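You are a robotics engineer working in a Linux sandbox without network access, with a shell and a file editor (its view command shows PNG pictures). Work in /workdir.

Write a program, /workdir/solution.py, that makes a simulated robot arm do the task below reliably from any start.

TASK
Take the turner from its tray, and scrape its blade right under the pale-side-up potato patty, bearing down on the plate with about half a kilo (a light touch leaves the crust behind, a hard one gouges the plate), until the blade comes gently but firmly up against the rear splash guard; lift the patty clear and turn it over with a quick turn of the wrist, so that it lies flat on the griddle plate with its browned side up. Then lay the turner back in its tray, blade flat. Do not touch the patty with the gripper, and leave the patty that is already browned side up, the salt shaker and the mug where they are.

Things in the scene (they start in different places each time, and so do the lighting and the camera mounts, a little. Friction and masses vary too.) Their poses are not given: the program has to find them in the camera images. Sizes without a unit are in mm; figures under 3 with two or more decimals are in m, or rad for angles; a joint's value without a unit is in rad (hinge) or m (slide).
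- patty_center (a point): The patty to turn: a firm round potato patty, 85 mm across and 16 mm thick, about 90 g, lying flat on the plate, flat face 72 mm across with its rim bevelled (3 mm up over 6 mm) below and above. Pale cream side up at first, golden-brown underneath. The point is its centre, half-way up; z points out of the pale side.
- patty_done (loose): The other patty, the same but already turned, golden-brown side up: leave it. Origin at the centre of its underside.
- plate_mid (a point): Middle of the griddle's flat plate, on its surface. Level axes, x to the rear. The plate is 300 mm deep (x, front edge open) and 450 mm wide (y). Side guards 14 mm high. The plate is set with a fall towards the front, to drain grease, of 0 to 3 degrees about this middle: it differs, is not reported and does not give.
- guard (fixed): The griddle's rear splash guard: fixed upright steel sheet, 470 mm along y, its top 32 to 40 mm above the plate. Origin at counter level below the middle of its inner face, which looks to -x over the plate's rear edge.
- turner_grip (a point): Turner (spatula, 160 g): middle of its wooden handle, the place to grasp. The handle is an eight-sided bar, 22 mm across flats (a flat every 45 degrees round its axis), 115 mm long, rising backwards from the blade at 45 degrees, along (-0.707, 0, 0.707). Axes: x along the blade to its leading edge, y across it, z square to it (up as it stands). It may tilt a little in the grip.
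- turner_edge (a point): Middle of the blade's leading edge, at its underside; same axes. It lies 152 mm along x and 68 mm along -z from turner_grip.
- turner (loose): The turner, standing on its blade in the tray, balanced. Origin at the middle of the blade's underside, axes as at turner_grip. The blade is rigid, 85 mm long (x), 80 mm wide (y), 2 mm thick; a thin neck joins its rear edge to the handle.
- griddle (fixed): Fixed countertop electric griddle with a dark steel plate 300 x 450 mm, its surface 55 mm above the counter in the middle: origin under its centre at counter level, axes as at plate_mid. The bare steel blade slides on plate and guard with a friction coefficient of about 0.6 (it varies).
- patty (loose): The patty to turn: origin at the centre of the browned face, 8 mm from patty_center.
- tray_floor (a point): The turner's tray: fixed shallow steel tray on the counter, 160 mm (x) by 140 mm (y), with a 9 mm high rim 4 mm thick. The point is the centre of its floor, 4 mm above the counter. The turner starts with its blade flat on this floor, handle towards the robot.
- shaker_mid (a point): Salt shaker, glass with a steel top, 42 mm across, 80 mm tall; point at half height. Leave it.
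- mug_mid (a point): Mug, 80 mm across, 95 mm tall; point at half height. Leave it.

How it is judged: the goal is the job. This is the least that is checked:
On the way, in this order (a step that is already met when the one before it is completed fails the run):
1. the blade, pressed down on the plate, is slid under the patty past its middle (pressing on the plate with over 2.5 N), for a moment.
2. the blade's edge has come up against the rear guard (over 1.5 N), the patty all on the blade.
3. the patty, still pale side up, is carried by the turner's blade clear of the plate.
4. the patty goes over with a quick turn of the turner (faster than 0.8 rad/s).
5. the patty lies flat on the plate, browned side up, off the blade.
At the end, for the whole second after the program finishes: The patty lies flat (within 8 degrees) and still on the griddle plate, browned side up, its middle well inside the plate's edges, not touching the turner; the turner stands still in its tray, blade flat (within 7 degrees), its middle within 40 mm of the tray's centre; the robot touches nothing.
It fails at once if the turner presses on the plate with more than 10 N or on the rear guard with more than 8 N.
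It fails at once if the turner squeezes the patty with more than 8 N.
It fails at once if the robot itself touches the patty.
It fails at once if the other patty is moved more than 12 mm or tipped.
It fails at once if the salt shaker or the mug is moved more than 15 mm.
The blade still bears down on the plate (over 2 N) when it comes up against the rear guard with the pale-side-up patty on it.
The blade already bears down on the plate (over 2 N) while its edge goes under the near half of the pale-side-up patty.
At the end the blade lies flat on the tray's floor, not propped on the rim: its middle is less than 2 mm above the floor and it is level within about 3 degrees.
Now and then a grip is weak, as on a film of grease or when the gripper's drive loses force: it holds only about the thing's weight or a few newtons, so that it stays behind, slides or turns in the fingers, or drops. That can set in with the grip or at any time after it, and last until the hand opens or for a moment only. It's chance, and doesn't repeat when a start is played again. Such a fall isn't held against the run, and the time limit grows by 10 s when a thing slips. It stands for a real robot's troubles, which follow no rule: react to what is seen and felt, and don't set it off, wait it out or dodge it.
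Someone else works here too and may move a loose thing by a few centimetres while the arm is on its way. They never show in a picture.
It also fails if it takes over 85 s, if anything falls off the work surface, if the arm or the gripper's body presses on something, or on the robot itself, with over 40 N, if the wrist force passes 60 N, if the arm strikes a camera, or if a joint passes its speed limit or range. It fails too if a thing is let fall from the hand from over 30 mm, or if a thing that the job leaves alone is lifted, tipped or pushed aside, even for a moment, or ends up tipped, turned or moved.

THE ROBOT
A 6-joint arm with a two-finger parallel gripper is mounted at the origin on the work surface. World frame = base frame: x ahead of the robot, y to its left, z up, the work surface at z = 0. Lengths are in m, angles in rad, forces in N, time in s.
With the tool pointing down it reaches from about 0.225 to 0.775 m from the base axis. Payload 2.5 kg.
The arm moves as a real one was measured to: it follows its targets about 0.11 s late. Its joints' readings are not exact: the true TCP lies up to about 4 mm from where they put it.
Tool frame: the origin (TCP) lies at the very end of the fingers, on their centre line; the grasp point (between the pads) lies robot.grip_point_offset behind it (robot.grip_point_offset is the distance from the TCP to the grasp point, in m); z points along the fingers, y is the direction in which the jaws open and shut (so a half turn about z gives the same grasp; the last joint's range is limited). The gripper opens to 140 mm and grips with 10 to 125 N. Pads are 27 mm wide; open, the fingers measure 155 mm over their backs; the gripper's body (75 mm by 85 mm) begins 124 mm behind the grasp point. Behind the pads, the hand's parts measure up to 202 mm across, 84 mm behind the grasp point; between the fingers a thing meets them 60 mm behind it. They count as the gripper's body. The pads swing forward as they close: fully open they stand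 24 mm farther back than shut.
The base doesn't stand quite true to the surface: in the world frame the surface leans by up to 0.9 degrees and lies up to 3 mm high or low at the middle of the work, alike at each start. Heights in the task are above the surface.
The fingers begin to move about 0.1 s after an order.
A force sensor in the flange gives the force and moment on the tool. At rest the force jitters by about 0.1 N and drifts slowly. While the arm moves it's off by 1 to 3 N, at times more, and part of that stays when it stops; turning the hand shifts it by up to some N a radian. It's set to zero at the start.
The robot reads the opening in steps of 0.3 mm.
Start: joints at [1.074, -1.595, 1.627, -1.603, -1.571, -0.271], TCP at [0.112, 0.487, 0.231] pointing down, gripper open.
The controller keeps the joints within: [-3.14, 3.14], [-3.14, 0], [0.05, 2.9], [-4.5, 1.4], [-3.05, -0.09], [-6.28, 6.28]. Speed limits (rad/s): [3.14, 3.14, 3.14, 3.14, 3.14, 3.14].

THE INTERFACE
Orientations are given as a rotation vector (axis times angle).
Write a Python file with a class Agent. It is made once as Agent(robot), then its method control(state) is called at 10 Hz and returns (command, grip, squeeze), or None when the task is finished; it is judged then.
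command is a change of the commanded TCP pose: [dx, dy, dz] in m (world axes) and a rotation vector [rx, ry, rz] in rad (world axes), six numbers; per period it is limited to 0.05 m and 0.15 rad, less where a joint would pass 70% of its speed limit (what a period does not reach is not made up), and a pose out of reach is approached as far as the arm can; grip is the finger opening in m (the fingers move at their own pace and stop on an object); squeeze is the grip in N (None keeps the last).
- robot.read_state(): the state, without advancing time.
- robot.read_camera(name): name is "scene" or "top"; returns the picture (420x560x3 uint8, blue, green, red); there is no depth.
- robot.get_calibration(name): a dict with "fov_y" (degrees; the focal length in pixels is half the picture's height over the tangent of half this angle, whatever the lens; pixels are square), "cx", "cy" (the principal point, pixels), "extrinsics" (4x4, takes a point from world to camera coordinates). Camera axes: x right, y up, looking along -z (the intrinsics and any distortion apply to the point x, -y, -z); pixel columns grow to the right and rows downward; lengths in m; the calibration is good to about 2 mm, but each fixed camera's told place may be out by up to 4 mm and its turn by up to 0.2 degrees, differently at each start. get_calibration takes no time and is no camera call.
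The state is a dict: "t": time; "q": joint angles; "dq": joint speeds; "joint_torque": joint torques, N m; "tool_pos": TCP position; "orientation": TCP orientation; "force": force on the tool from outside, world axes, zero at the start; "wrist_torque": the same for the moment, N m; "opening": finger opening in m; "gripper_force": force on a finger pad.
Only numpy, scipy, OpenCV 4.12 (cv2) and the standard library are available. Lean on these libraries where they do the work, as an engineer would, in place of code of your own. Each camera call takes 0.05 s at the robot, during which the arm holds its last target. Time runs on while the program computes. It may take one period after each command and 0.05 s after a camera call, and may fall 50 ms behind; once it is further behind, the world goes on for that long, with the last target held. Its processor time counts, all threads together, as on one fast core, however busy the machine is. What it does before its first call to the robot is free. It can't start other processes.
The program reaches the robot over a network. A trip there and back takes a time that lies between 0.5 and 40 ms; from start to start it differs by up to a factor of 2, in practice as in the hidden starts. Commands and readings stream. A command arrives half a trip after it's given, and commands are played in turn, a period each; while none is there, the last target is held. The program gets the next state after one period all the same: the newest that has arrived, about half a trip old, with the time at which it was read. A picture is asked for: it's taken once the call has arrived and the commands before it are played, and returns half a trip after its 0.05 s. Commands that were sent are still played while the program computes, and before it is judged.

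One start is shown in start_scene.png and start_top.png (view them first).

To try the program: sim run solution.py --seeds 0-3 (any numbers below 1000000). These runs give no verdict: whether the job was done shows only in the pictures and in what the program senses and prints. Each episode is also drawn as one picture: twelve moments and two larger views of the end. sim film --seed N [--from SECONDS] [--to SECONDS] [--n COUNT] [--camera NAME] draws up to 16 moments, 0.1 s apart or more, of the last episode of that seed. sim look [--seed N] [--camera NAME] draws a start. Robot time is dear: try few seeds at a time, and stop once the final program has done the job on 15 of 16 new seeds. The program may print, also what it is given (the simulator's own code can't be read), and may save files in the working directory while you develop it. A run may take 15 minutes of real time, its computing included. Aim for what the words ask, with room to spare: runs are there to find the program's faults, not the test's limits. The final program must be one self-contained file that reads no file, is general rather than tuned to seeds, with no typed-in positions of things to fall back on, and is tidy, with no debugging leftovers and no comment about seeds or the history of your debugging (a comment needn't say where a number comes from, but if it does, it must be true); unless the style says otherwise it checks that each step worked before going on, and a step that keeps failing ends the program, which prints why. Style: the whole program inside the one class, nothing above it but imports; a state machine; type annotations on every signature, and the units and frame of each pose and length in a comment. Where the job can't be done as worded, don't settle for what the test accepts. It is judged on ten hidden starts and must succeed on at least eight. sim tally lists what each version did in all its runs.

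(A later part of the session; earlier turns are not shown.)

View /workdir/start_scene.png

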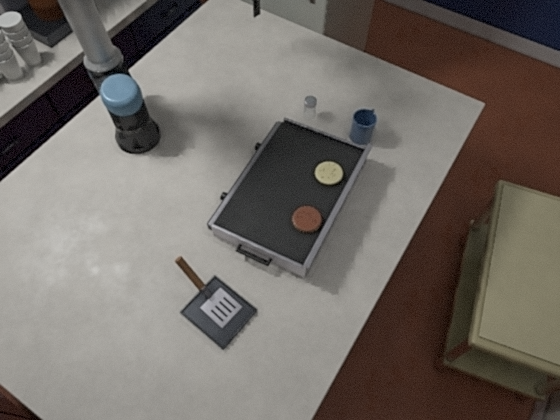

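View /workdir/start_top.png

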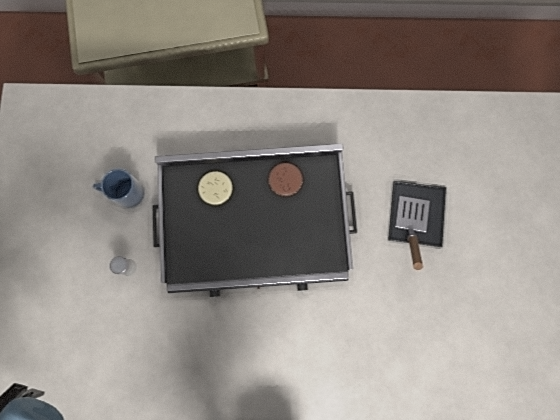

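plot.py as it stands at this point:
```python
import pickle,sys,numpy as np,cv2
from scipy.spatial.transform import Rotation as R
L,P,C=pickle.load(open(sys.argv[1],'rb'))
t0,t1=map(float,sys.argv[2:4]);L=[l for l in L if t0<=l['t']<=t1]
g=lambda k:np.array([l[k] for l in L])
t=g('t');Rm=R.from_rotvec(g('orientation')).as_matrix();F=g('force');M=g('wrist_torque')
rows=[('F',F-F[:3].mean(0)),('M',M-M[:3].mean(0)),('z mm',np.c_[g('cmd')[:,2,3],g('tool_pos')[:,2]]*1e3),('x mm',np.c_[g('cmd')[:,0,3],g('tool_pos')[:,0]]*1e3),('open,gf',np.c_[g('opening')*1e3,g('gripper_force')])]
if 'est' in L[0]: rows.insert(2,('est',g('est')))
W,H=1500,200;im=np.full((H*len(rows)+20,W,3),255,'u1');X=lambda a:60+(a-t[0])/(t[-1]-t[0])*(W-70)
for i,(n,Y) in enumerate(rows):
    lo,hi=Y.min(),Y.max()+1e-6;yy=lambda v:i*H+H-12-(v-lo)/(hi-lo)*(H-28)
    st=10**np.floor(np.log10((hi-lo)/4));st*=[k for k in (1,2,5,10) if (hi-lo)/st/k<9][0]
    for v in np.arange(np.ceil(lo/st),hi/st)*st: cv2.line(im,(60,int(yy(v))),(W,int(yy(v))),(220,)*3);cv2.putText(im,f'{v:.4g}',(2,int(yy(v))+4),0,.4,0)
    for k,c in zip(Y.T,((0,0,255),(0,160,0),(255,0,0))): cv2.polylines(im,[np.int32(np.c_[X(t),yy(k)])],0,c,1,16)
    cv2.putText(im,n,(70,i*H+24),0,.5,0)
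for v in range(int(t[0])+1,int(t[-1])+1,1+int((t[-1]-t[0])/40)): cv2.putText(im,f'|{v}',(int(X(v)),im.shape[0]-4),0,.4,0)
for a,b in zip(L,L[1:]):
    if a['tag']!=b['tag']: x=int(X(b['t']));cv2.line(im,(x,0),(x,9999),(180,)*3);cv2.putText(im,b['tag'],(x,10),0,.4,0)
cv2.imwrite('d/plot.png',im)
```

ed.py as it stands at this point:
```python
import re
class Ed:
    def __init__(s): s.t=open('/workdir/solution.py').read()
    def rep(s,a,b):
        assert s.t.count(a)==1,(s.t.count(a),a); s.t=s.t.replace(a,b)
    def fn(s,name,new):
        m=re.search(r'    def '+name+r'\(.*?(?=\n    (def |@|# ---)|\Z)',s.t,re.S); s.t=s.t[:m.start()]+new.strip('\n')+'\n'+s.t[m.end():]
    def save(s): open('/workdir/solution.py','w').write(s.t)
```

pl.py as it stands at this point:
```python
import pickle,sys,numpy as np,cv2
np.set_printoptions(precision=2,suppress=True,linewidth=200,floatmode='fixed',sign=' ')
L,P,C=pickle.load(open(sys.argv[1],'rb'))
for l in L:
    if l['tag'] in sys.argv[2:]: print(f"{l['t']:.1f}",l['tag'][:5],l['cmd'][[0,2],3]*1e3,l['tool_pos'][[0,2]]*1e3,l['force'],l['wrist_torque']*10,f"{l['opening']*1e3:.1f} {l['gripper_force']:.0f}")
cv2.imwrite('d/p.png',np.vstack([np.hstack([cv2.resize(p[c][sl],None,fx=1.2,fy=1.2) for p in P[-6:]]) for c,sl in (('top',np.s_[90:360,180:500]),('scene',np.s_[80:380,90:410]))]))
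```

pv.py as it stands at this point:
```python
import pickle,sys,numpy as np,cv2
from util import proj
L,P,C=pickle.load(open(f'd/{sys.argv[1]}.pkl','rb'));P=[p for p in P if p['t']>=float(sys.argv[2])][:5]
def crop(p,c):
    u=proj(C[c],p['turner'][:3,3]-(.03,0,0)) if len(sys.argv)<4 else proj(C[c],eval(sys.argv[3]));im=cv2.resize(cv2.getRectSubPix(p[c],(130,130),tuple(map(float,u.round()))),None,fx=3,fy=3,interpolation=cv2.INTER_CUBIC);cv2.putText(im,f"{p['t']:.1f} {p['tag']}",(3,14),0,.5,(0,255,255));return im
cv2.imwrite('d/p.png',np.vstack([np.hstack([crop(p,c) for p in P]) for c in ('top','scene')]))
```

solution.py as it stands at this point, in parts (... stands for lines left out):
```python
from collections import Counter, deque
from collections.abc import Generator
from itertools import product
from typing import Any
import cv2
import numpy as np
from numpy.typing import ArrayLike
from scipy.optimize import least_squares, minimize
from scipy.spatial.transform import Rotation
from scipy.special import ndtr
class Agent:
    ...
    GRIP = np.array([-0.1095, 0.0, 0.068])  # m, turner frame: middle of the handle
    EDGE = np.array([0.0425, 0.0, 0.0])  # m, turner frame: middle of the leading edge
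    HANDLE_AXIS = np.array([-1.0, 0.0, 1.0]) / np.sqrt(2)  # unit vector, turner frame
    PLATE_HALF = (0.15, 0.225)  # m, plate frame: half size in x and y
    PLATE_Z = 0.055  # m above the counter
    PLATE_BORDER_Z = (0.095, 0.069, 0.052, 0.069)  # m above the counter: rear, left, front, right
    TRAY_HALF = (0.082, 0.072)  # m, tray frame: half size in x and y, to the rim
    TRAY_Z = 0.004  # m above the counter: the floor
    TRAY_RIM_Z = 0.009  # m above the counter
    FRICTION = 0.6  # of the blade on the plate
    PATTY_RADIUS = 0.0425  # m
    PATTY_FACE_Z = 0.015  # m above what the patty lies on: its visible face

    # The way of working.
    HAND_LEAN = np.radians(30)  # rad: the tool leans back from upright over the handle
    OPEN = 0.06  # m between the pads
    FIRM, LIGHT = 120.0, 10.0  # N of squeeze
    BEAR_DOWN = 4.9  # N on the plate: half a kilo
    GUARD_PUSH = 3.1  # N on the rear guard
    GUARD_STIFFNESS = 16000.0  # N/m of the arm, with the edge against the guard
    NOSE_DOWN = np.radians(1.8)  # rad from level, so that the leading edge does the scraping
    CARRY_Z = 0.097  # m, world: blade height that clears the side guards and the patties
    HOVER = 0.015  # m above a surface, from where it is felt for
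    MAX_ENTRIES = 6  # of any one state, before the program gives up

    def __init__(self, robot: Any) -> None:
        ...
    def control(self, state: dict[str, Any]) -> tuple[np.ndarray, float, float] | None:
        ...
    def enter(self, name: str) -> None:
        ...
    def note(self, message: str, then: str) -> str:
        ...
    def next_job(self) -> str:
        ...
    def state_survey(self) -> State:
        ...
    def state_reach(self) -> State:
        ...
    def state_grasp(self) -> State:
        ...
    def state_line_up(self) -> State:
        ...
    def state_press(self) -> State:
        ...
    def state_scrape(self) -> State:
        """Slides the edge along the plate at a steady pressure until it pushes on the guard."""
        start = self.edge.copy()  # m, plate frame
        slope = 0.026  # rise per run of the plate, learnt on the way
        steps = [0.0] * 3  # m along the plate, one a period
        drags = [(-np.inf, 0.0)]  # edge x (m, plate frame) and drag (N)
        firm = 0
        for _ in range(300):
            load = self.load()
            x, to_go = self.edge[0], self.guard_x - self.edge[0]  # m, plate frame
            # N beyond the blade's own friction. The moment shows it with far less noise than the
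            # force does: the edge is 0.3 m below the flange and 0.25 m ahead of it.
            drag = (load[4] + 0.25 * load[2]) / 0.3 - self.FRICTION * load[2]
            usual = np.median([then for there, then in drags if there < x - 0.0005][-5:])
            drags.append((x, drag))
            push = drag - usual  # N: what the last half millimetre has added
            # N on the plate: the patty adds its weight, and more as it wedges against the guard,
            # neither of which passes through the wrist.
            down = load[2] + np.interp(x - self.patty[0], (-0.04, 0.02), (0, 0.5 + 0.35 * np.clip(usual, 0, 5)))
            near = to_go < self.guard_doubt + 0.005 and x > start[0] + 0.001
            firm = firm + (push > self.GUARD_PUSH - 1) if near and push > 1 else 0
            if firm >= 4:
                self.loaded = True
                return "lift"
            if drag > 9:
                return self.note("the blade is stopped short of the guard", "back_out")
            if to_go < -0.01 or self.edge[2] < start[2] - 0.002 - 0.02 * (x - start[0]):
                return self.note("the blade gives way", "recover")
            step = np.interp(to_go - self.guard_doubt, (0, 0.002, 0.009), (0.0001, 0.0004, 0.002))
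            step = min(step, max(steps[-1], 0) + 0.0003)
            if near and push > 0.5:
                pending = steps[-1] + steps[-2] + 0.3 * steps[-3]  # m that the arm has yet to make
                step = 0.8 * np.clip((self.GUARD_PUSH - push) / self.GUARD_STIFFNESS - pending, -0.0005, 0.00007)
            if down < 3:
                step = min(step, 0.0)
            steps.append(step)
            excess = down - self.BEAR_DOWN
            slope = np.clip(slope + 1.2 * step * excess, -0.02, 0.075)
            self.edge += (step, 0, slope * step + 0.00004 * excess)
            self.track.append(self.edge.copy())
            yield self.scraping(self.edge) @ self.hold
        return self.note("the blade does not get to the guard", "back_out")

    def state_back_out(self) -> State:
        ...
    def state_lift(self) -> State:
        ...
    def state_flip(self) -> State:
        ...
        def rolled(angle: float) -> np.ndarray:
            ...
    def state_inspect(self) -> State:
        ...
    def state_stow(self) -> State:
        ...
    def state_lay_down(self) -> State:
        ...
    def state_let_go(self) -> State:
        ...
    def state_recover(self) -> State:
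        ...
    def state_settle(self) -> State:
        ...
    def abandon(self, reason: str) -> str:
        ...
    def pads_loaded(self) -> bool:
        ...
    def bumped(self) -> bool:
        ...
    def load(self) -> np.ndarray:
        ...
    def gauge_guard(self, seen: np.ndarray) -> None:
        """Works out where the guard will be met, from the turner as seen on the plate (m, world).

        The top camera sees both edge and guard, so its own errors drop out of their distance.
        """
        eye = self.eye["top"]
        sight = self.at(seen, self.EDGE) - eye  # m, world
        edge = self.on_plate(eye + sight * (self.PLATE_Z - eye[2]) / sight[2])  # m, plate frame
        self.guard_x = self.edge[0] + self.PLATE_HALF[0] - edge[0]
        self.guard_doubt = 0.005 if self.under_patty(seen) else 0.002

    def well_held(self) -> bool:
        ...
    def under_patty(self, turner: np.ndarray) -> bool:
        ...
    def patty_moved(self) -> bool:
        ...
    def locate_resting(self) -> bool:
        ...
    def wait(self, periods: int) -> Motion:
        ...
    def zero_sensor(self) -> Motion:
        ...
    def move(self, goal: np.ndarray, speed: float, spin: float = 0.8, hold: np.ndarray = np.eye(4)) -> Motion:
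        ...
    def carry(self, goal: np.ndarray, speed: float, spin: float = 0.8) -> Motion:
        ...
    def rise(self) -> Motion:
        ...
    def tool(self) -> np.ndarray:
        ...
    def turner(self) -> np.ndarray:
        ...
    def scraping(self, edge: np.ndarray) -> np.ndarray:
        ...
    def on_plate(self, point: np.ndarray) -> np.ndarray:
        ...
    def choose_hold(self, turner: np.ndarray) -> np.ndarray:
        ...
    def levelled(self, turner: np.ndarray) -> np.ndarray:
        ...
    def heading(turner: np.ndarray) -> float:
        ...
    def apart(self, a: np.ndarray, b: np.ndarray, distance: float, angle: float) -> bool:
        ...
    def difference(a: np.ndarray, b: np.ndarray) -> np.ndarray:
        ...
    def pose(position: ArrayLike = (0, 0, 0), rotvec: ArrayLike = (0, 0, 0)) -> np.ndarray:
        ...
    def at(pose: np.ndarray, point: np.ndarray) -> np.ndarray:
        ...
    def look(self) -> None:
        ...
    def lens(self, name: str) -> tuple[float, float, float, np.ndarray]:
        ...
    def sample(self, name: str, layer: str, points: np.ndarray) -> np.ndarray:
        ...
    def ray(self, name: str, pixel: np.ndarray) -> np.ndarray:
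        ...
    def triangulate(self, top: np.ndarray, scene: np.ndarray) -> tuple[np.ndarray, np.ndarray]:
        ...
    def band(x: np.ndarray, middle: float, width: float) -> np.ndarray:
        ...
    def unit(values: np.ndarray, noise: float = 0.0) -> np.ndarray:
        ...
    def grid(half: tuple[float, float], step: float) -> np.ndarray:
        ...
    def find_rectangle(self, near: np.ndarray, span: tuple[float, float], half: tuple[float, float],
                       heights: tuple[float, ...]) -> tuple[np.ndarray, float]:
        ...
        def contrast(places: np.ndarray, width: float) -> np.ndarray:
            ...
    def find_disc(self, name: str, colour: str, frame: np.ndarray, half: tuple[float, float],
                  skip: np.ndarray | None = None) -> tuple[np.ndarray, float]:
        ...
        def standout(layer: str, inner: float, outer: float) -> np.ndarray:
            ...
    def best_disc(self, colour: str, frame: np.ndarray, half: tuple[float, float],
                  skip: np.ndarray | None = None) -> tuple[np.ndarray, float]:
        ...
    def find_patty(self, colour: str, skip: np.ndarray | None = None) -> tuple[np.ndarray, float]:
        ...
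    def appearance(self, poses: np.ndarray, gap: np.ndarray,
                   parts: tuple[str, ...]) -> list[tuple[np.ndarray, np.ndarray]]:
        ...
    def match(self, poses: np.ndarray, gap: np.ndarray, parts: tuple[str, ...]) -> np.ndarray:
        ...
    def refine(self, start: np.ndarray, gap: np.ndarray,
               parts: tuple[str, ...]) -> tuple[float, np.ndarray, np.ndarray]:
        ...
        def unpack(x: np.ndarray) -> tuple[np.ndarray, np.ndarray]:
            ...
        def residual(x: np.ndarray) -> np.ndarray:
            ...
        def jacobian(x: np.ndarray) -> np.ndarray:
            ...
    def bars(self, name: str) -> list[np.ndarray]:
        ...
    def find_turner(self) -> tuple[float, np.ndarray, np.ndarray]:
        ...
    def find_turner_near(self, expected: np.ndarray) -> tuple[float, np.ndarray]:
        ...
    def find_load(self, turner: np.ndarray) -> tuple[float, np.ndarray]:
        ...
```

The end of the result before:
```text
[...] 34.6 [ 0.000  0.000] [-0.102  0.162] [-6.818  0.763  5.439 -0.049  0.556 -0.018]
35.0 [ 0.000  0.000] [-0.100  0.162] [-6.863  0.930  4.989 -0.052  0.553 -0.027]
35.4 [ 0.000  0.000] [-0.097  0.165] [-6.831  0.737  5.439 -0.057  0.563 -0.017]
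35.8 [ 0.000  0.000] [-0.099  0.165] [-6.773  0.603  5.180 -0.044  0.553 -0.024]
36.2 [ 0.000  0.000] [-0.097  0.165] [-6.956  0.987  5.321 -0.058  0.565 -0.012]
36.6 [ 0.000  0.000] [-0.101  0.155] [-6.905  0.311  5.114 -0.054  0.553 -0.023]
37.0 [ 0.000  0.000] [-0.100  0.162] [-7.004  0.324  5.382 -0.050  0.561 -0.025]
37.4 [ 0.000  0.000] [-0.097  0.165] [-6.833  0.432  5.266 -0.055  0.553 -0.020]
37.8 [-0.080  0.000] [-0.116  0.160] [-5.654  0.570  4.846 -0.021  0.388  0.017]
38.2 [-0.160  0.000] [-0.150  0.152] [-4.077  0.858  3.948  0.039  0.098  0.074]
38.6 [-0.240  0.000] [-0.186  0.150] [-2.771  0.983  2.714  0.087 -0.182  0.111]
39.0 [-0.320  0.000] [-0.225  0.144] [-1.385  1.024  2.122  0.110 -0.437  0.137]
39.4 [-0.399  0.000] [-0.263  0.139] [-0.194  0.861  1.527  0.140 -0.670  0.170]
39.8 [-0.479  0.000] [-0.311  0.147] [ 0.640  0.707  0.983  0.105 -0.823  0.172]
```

```bash
cd /workdir; python3 plot.py d/1828.pkl 16.5 32; python3 - <<'E'
from ed import *
e=Ed()
e.rep("16000.0","15000.0");e.rep("GUARD_PUSH = 3.1","GUARD_PUSH = 3.8")
e.rep("excess = down - self.BEAR_DOWN\n","excess = down - self.BEAR_DOWN - 0.25 * max(push, 0)  # the guard's friction takes a share\n")
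e.rep("else 0.002\n","else 0.0015\n")
e.save()
E
cat > inj.py <<'E'
import sys
# usage: inj.py "{hash:(state,delay,duration,kind)}"
open('dev.py','w').write(open('solution.py').read()+open('devtail.py').read()+f'''
PLAN={sys.argv[1]}
DUMP=1
def inject(s,o):
    st,delay,dur,kind=PLAN[s.h];t=s.sensed['t']
    if not hasattr(s,'t0'):
        if s.state==st: s.t0=t+delay
        return o
    if t>s.t0 and o[1]>.03: s.t0=1e9
    if s.t0<t<s.t0+dur: return (o[0],o[1],10.) if kind=='weak' else (o[0],kind,o[2])
    return o
Agent.inject=inject
''')
E
python3 inj.py "{'693c':('line_up',1.8,99,'weak'),'1828':('scrape',3.5,99,'weak'),'33eb':('flip',.8,99,'weak'),'5e35':('line_up',1.2,.6,.04)}"; sim run dev.py --seeds 3-6
```

View /workdir/d/plot.png

```text
seed 3: ran (47.42 s, 0.97 s of it while the program computed)
  peaks (forces smoothed over 0.04 s; joint_speed as a share of its limit): {'wrist_N': 9.42, 'joint_speed': 0.57}
  printed:
      5.7 grasp 0.97 [-0.8 -0.5 -0.7] [-0.5  0.7  0.1]
      7.6 grasp 0.97 [-0.2 -0.7  0.2] [-0.5  0.7  0.1]
      10.8 line_up 0.97 [-0.8  2.  -1.8] [ 0.7 -0.2  0.2]
      17.3 press 0.97 [ 0.4 -0.1  1. ] [ 0.2 -0.7  0.1]
      30.4 lift 1.01 [-1.3  0.  -2. ] [-0.   1.1  0. ]
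      32.5 flip 1.00 [-2.5  0.  -3.8] [ 0.  2. -0.]
      37.7 inspect 0.96 [-0.7  0.7  0.7] [ 1.3 -2.  -0.5]
      40.3 stow 0.97 [ 1.  -3.   0.9] [-0.3 -0.4 -0.5]
    46.0 s: finished
    693c survey@0.0 reach@0.1 grasp@4.1 line_up@7.6 press@10.8 scrape@17.3 lift@28.7 flip@30.4 inspect@37.6 stow@37.7 lay_down@41.8 let_go@44.2 end@46.0
      N 3.2..6.2 dragmax 8.7 past guard 1.1 z0 54.0 z1 58.3 patty [-29. -88.] other [89.3 88.5] tray [ 1.1 -0.9  5.9]
      wedge 2.0 max 2.1 push [0.9 2.2 1.9 1.8 2.5 3.1 2.6 2.4 3.  3.1 2.4 2.5] Fz [5.4 5.3 4.7 4.6]
seed 4: ran (49.72 s, 0.88 s of it while the program computed)
  peaks (forces smoothed over 0.04 s; joint_speed as a share of its limit): {'wrist_N': 10.22, 'joint_speed': 0.57}
  printed:
      5.4 grasp 0.95 [-0.5  0.1  0.1] [ 0.6 -0.2  0.2]
      7.3 grasp 0.96 [-0.6  1.1 -0.5] [-0.1  0.   0.2]
      11.2 line_up 0.93 [ 0.4 -0.1  4.8] [-0.4 -0.6  0.2]
      18.2 press 0.91 [0.7 0.4 0.7] [-0.4 -0.7  0. ]
      32.2 lift 0.76 [-1.7  0.  -2.6] [-0.   1.4  0. ]
      34.0 flip 0.87 [-0.7  0.  -1.2] [0.  0.6 0. ]
      39.3 inspect 0.91 [ 0.9 -2.3  2.8] [-0.6 -2.7 -0.4]
      42.1 stow 0.96 [ 0.9  3.2 -6.3] [ 0.1  0.8 -0.1]
    48.3 s: finished
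    1828 survey@0.0 reach@0.1 grasp@3.9 line_up@7.3 press@11.2 scrape@18.2 lift@30.5 flip@32.2 inspect@39.2 stow@39.3 lay_down@43.7 let_go@46.5 end@48.3
      N 2.5..6.7 dragmax 10.2 past guard 2.6 z0 49.8 z1 56.6 patty [-29.  19.] other [ 82.4 -90. ] tray [1.2 0.9 3.7]
      wedge 3.7 max 4.5 push [2.  2.8 1.8 1.8 2.6 3.  2.6 2.6 3.1] Fz [4.5 4.5 4.1 4.2]
seed 5: stopped at 62.03 s: the force at the wrist passed 60 N (62.03 s, 1.65 s of it while the program computed)
  peaks (forces smoothed over 0.04 s; joint_speed as a share of its limit): {'wrist_N': 63.52, 'joint_speed': 0.56}
  printed:
      5.7 grasp 0.96 [-0.2 -0.7 -0.6] [-0.2 -0.   0.5]
    6.7 s: no firm grip on the handle
      10.5 grasp 0.96 [ 0.  -1.  -0.3] [-0.3  0.1  0.2]
    11.6 s: no firm grip on the handle
      15.4 grasp 0.96 [-0.3 -0.2 -0.5] [0.2 0.6 0.3]
      17.3 grasp 0.96 [ 0.  -1.3 -0.5] [0.1 0.6 0.2]
      20.9 line_up 0.94 [-0.   1.2  0.6] [ 0.4 -0.1 -0.1]
      28.1 press 0.94 [ 0.6 -0.2  1.4] [-0.3  0.5  0.3]
      41.3 lift 1.06 [-0.8  0.  -1.3] [ 0.   0.7 -0. ]
      43.3 flip 1.03 [ 0. -0. -0.] [-0. -0. -0.]
      48.5 inspect 0.95 [ 0.3 -1.1  0.2] [ 0.9 -1.2 -0.6]
      49.3 recover 0.95 [ 1.  -1.7  2.2] [ 1.1 -1.8 -0.8]
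    50.8 s: the grip is not sound: standing the turner down
      59.3 grasp 0.86 [-2.5  0.8 -2.2] [ 0.7 -2.4 -1.3]
    60.4 s: standing the turner up again
      61.2 recover 0.87 [-3.4 -0.8 -2.2] [ 1.4  0.4 -0.6]
seed 6: ran (66.01 s, 1.16 s of it while the program computed)
  peaks (forces smoothed over 0.04 s; joint_speed as a share of its limit): {'wrist_N': 9.41, 'joint_speed': 0.55}
  printed:
      5.4 grasp 0.95 [-0.9  0.  -0.5] [-0.   1.   0.1]
      7.3 grasp 0.95 [-0.4  0.6 -0.1] [ 0.1  0.1 -0. ]
      9.1 recover 0.54 [  3.5  -8.2 -24.3] [-9.3  4.8  4.9]
    10.4 s: the grip is not sound: standing the turner down
      22.4 grasp 0.95 [ 0.1 -0.3  0.9] [-0.2 -0.4 -0.2]
      24.4 grasp 0.95 [-0.6  0.6 -0.4] [-0.6  0.   0.1]
      27.6 line_up 0.96 [-0.7  1.7 -0.3] [-0.3  0.2  0.1]
      34.3 press 0.95 [ 0.6 -0.2  0.8] [-0.3  0.2  0.2]
      48.4 lift 0.72 [-1.9  0.  -3. ] [-0.   1.6  0. ]
      50.5 flip 0.79 [-0.1  0.  -0.1] [-0.   0.1 -0. ]
      55.7 inspect 0.95 [-0.6  0.2  3.1] [ 1.9 -1.3 -0.3]
      58.2 stow 0.94 [ 1.8 -1.6 -0.6] [ 1.1 -0.1 -0.5]
    64.5 s: finished
    5e35 survey@0.0 reach@0.1 grasp@3.8 line_up@7.3 recover@8.7 settle@10.4 let_go@18.4 reach@20.2 grasp@20.9 line_up@24.4 press@27.6 scrape@34.3 lift@46.7 flip@48.4 inspect@55.6 stow@55.7 lay_down@59.8 let_go@62.8 end@64.5
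      N 3.0..5.9 dragmax 7.7 past guard 0.9 z0 50.8 z1 52.5 patty [-25.7 -88.9] other [87.4 89. ] tray [1.8 0.3 4.6]
      wedge 2.0 max 2.3 push [1.9 1.9 1.6 2.2 2.6 2.1 1.8 2.4 3.  2.6 2.3 3.  3.3 2.6 2.6] Fz [5.1 5.2 4.8 4.6]
seed 3 drawn, picture: /workdir/pics/film_27_3.png
seed 4 drawn, picture: /workdir/pics/film_27_4.png
seed 5 drawn, picture: /workdir/pics/film_27_5.png
seed 6 drawn, picture: /workdir/pics/film_27_6.png
4 run
```

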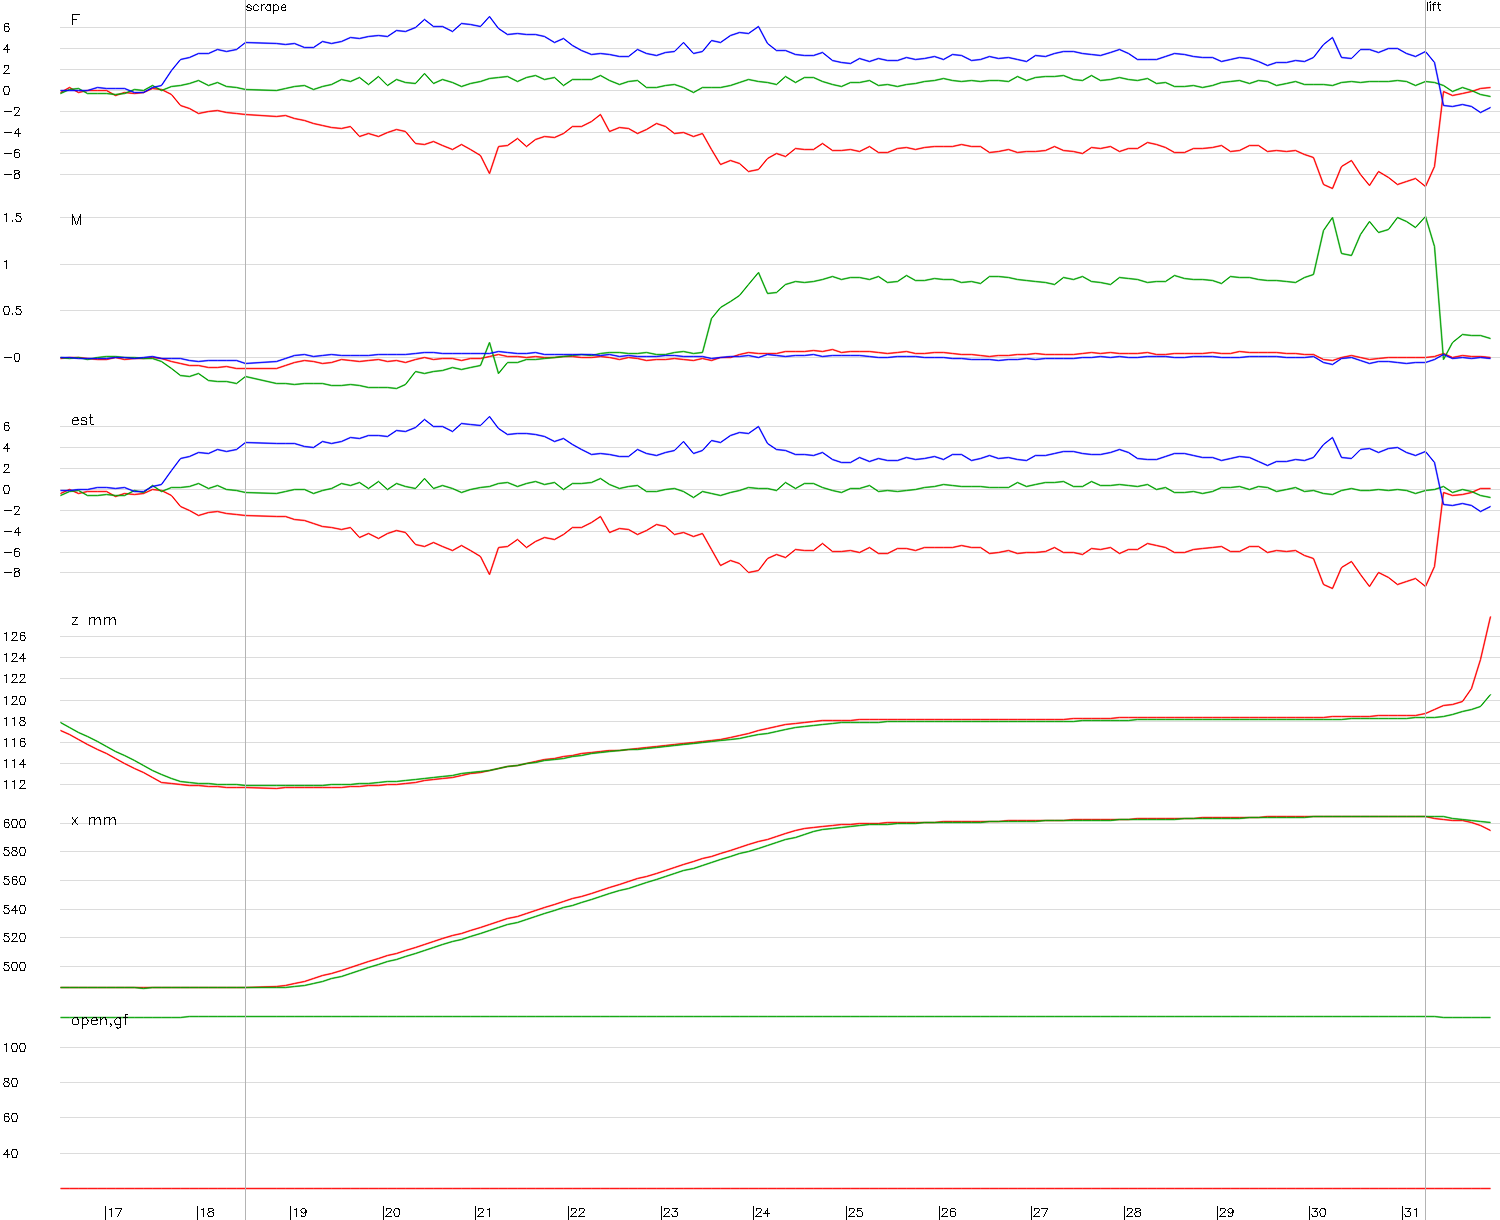

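```bash
cd /workdir; python3 pl.py d/693c.pkl press | sed -n '5p'; python3 pl.py d/33eb.pkl grasp | awk '$1>5.8&&$1<6.8|| $1>10.8&&$1<11.7'; python3 pl.py d/33eb.pkl stow recover | head -12; python3 plot.py d/33eb.pkl 47 62; sim film --seed 5 --from 48.8 --to 62 --n 16; python3 pv.py 5e35 8 "[.55,-.37,.02]"
```

View /workdir/d/plot.png

View /workdir/pics/film_27_5.png

```text
11.5 press [ 426.79  145.50] [ 426.68  154.84] [-0.53 -1.76 -2.04] [-0.16 12.61 -0.32] 21.0 73
6.0 grasp [ 503.89   62.32] [ 503.88   62.31] [ 0.78 -2.21  0.07] [-1.41  9.11 -0.56] 60.0 0
6.1 grasp [ 503.89   62.32] [ 503.88   62.32] [ 0.79 -2.56 -0.02] [-1.38  8.96 -0.63] 41.7 0
6.2 grasp [ 503.89   62.32] [ 503.91   62.33] [ 1.89 -3.75  1.60] [-5.85  5.35 -3.63] 20.3 117
6.3 grasp [ 503.89   62.32] [ 503.93   62.41] [ 0.94 -2.25  0.61] [-2.14  7.63 -1.24] 20.3 117
6.4 grasp [ 503.89   62.32] [ 503.93   62.39] [ 1.40 -2.46 -0.01] [-3.71  7.11 -2.14] 20.3 116
6.5 grasp [ 503.89   62.32] [ 503.89   62.34] [ 1.14 -2.13 -0.18] [-1.75  8.59 -1.13] 22.0 8
6.6 grasp [ 503.89   62.32] [ 503.90   62.33] [ 1.08 -1.72 -0.02] [-1.87  8.60 -1.09] 22.0 3
10.9 grasp [ 504.01   62.00] [ 504.00   62.00] [ 0.44 -0.84  0.43] [-0.32  9.31 -0.28] 60.0 0
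11.0 grasp [ 504.01   62.00] [ 504.01   62.00] [ 0.69 -0.85  0.22] [-0.23  9.29 -0.26] 41.7 0
11.1 grasp [ 504.01   62.00] [ 504.03   61.99] [ 1.58 -2.30  1.54] [-4.76  5.71 -3.29] 20.3 117
11.2 grasp [ 504.01   62.00] [ 504.04   62.08] [ 0.79 -0.99  0.82] [-1.55  7.93 -1.18] 20.3 117
11.3 grasp [ 504.01   62.00] [ 504.05   62.06] [ 1.07 -1.32  0.42] [-1.98  7.45 -1.54] 20.3 117
11.4 grasp [ 504.01   62.00] [ 504.02   62.01] [ 1.12 -1.20 -0.10] [-1.19  8.57 -0.99] 22.0 8
11.5 grasp [ 504.01   62.00] [ 504.02   62.00] [ 1.14 -0.72  0.26] [-1.20  8.69 -1.03] 22.0 4
48.5 stow [ 449.00  195.55] [ 448.32  195.68] [ 1.16 -1.68 -1.16] [ 6.38 10.42 -0.80] 21.0 71
48.9 recov [ 448.00  198.55] [ 448.42  195.66] [ 1.08 -1.56 -0.72] [ 6.78 10.71 -0.63] 21.0 71
49.0 recov [ 448.00  198.55] [ 448.62  195.84] [ 1.13 -2.45 -1.57] [ 6.08 10.67 -0.95] 21.0 71
49.1 recov [ 448.00  198.55] [ 448.25  197.80] [ 0.57 -0.67 -1.32] [ 6.24 10.71 -0.65] 21.0 71
49.2 recov [ 448.00  198.55] [ 448.07  198.50] [ 0.50 -1.26 -1.34] [ 6.24 10.91 -0.52] 21.0 71
49.3 recov [ 448.00  198.04] [ 448.01  198.55] [ 0.61 -1.02 -2.01] [ 6.25 11.11 -0.62] 21.0 71
49.6 recov [ 448.00  195.88] [ 448.01  198.51] [ 0.60 -1.52 -1.52] [ 6.26 10.97 -0.67] 21.0 71
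49.7 recov [ 448.00  191.16] [ 448.04  197.97] [ 0.48 -1.17 -0.87] [ 6.25 10.76 -0.56] 21.0 71
49.8 recov [ 448.00  183.86] [ 448.08  195.99] [ 1.10 -1.47  0.53] [ 6.20 10.36 -0.67] 21.0 71
49.9 recov [ 448.00  174.92] [ 448.10  191.62] [ 1.20 -1.38  0.04] [ 6.71 10.17 -0.52] 21.0 71
50.0 recov [ 448.00  165.47] [ 448.11  184.93] [ 1.16 -1.68 -0.39] [ 5.83 10.69 -0.69] 21.0 71
50.1 recov [ 448.00  156.02] [ 448.10  176.43] [ 0.32 -0.57 -0.41] [ 6.49 10.52 -0.77] 21.0 71
picture: /workdir/pics/part_2_5.png
```

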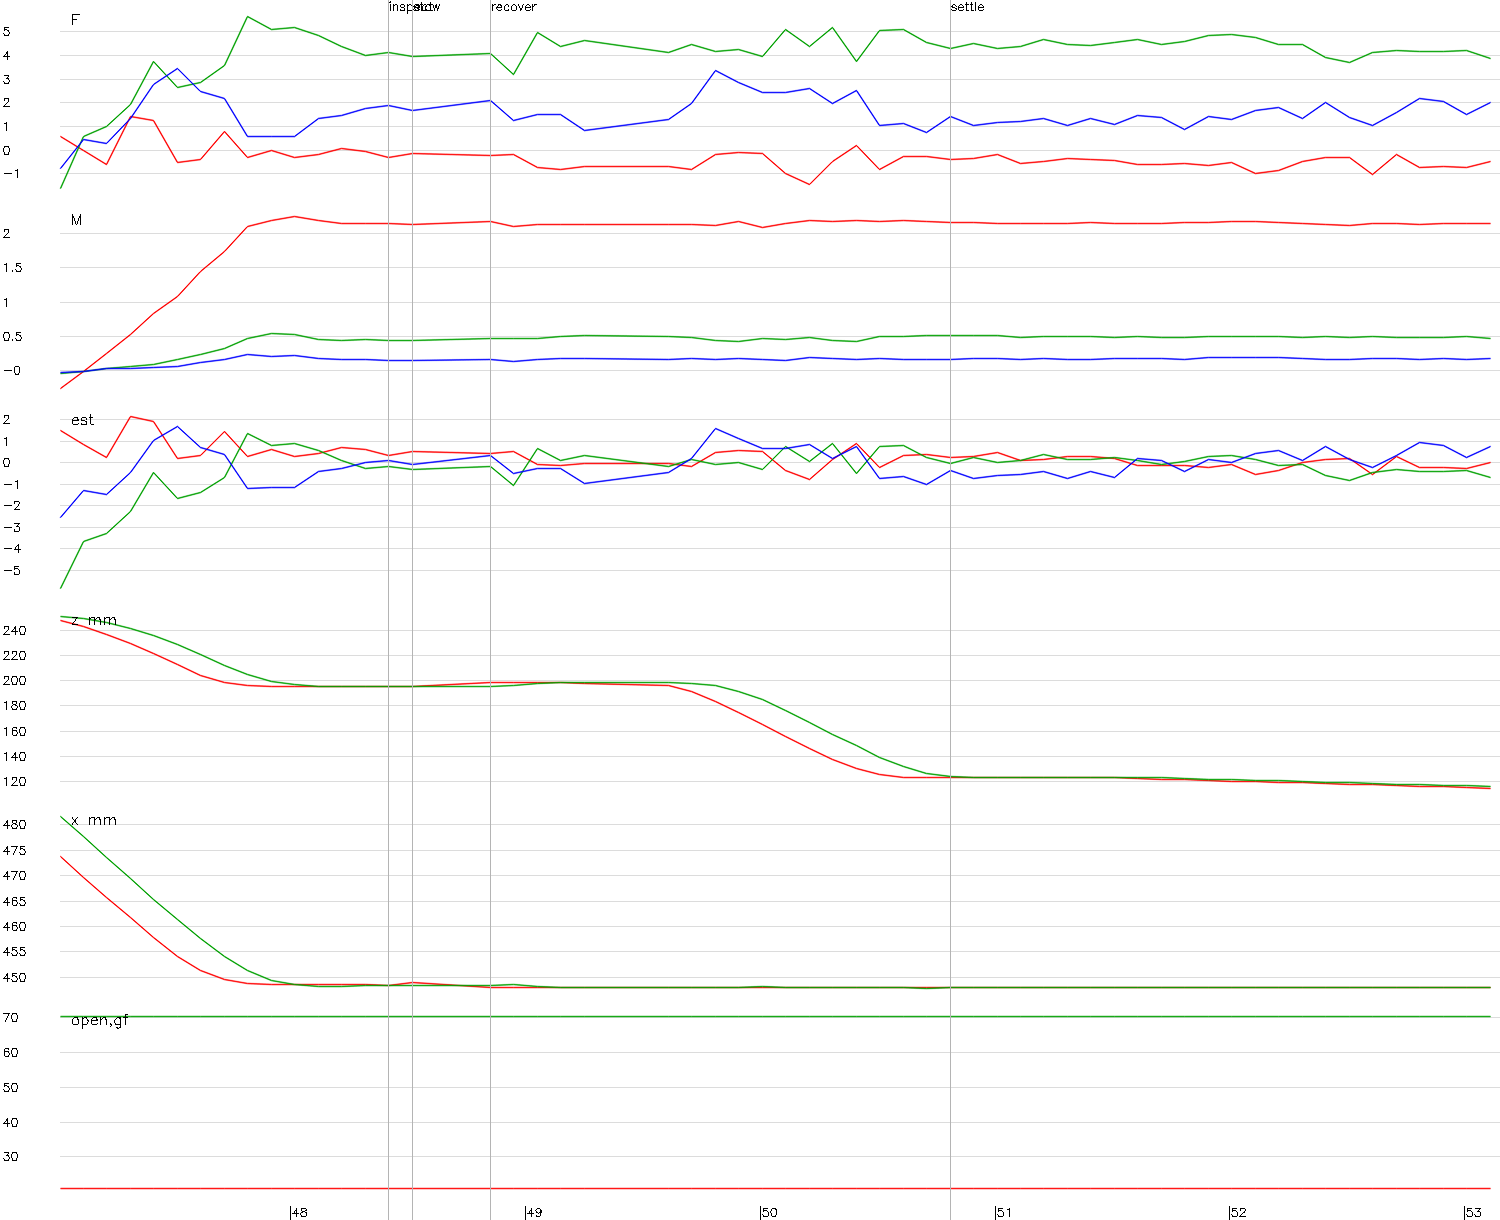

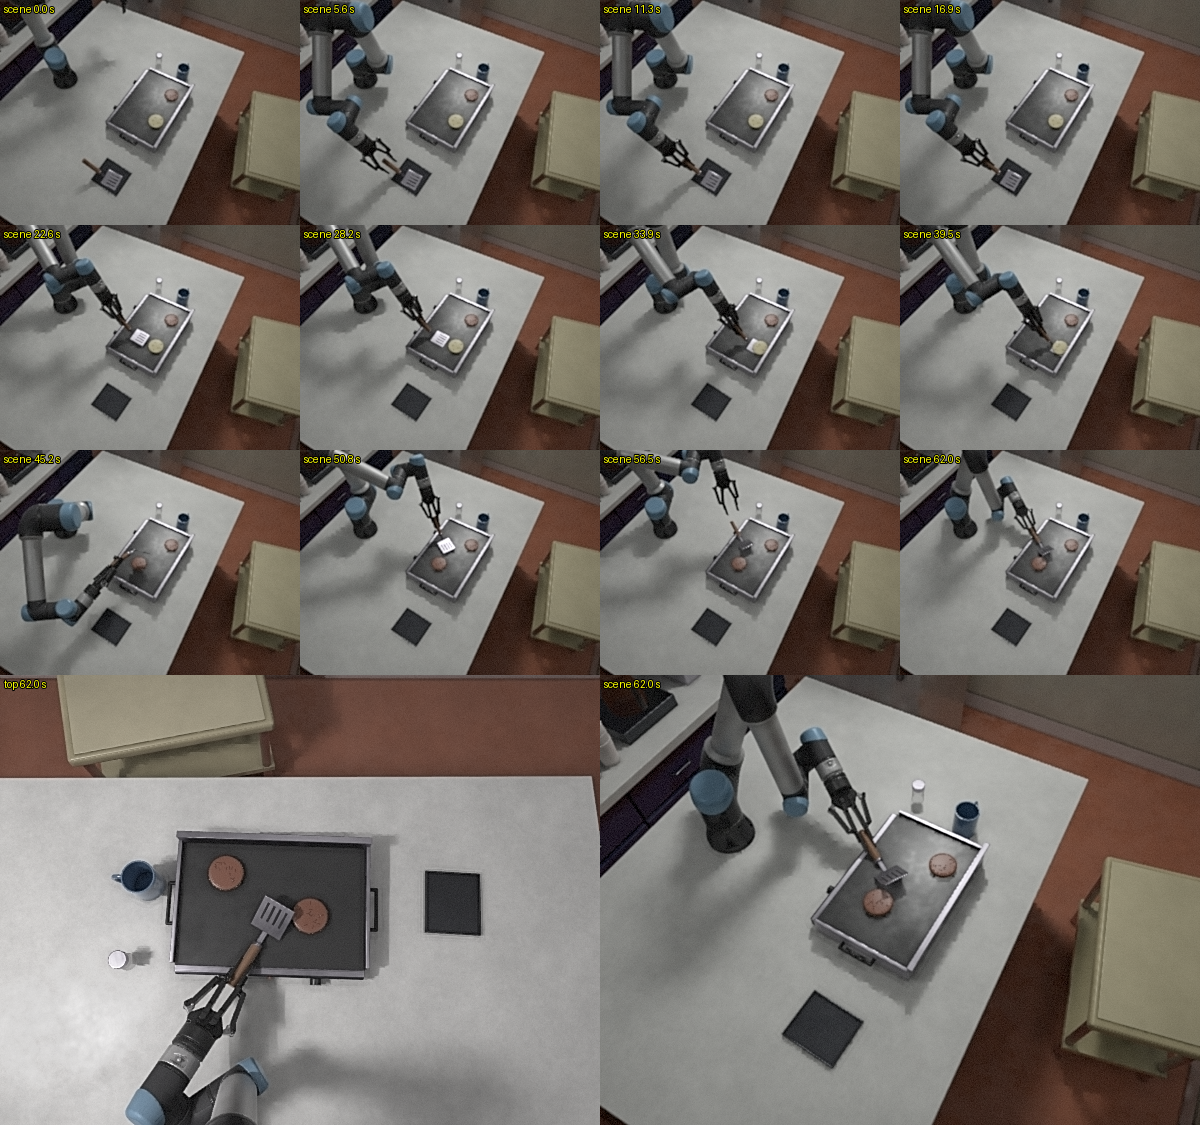

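```bash
cd /workdir; sim film --seed 5 --from 53.2 --to 56.2 --n 16;  python3 - <<'E'
import cv2,glob,os,numpy as np
im=cv2.imread(max(glob.glob('pics/part*'),key=os.path.getmtime))
T=[cv2.resize(im[r*225:,c*300:][25:135,95:185],None,fx=3,fy=3,interpolation=cv2.INTER_CUBIC) for r in range(4) for c in range(4)]
cv2.imwrite('d/f.png',np.vstack([np.hstack(T[:8]),np.hstack(T[8:])]))
E
python3 plot.py d/5e35.pkl 7 21
```

View /workdir/d/f.png

View /workdir/d/p.png

```text
picture: /workdir/pics/part_3_5.png
```

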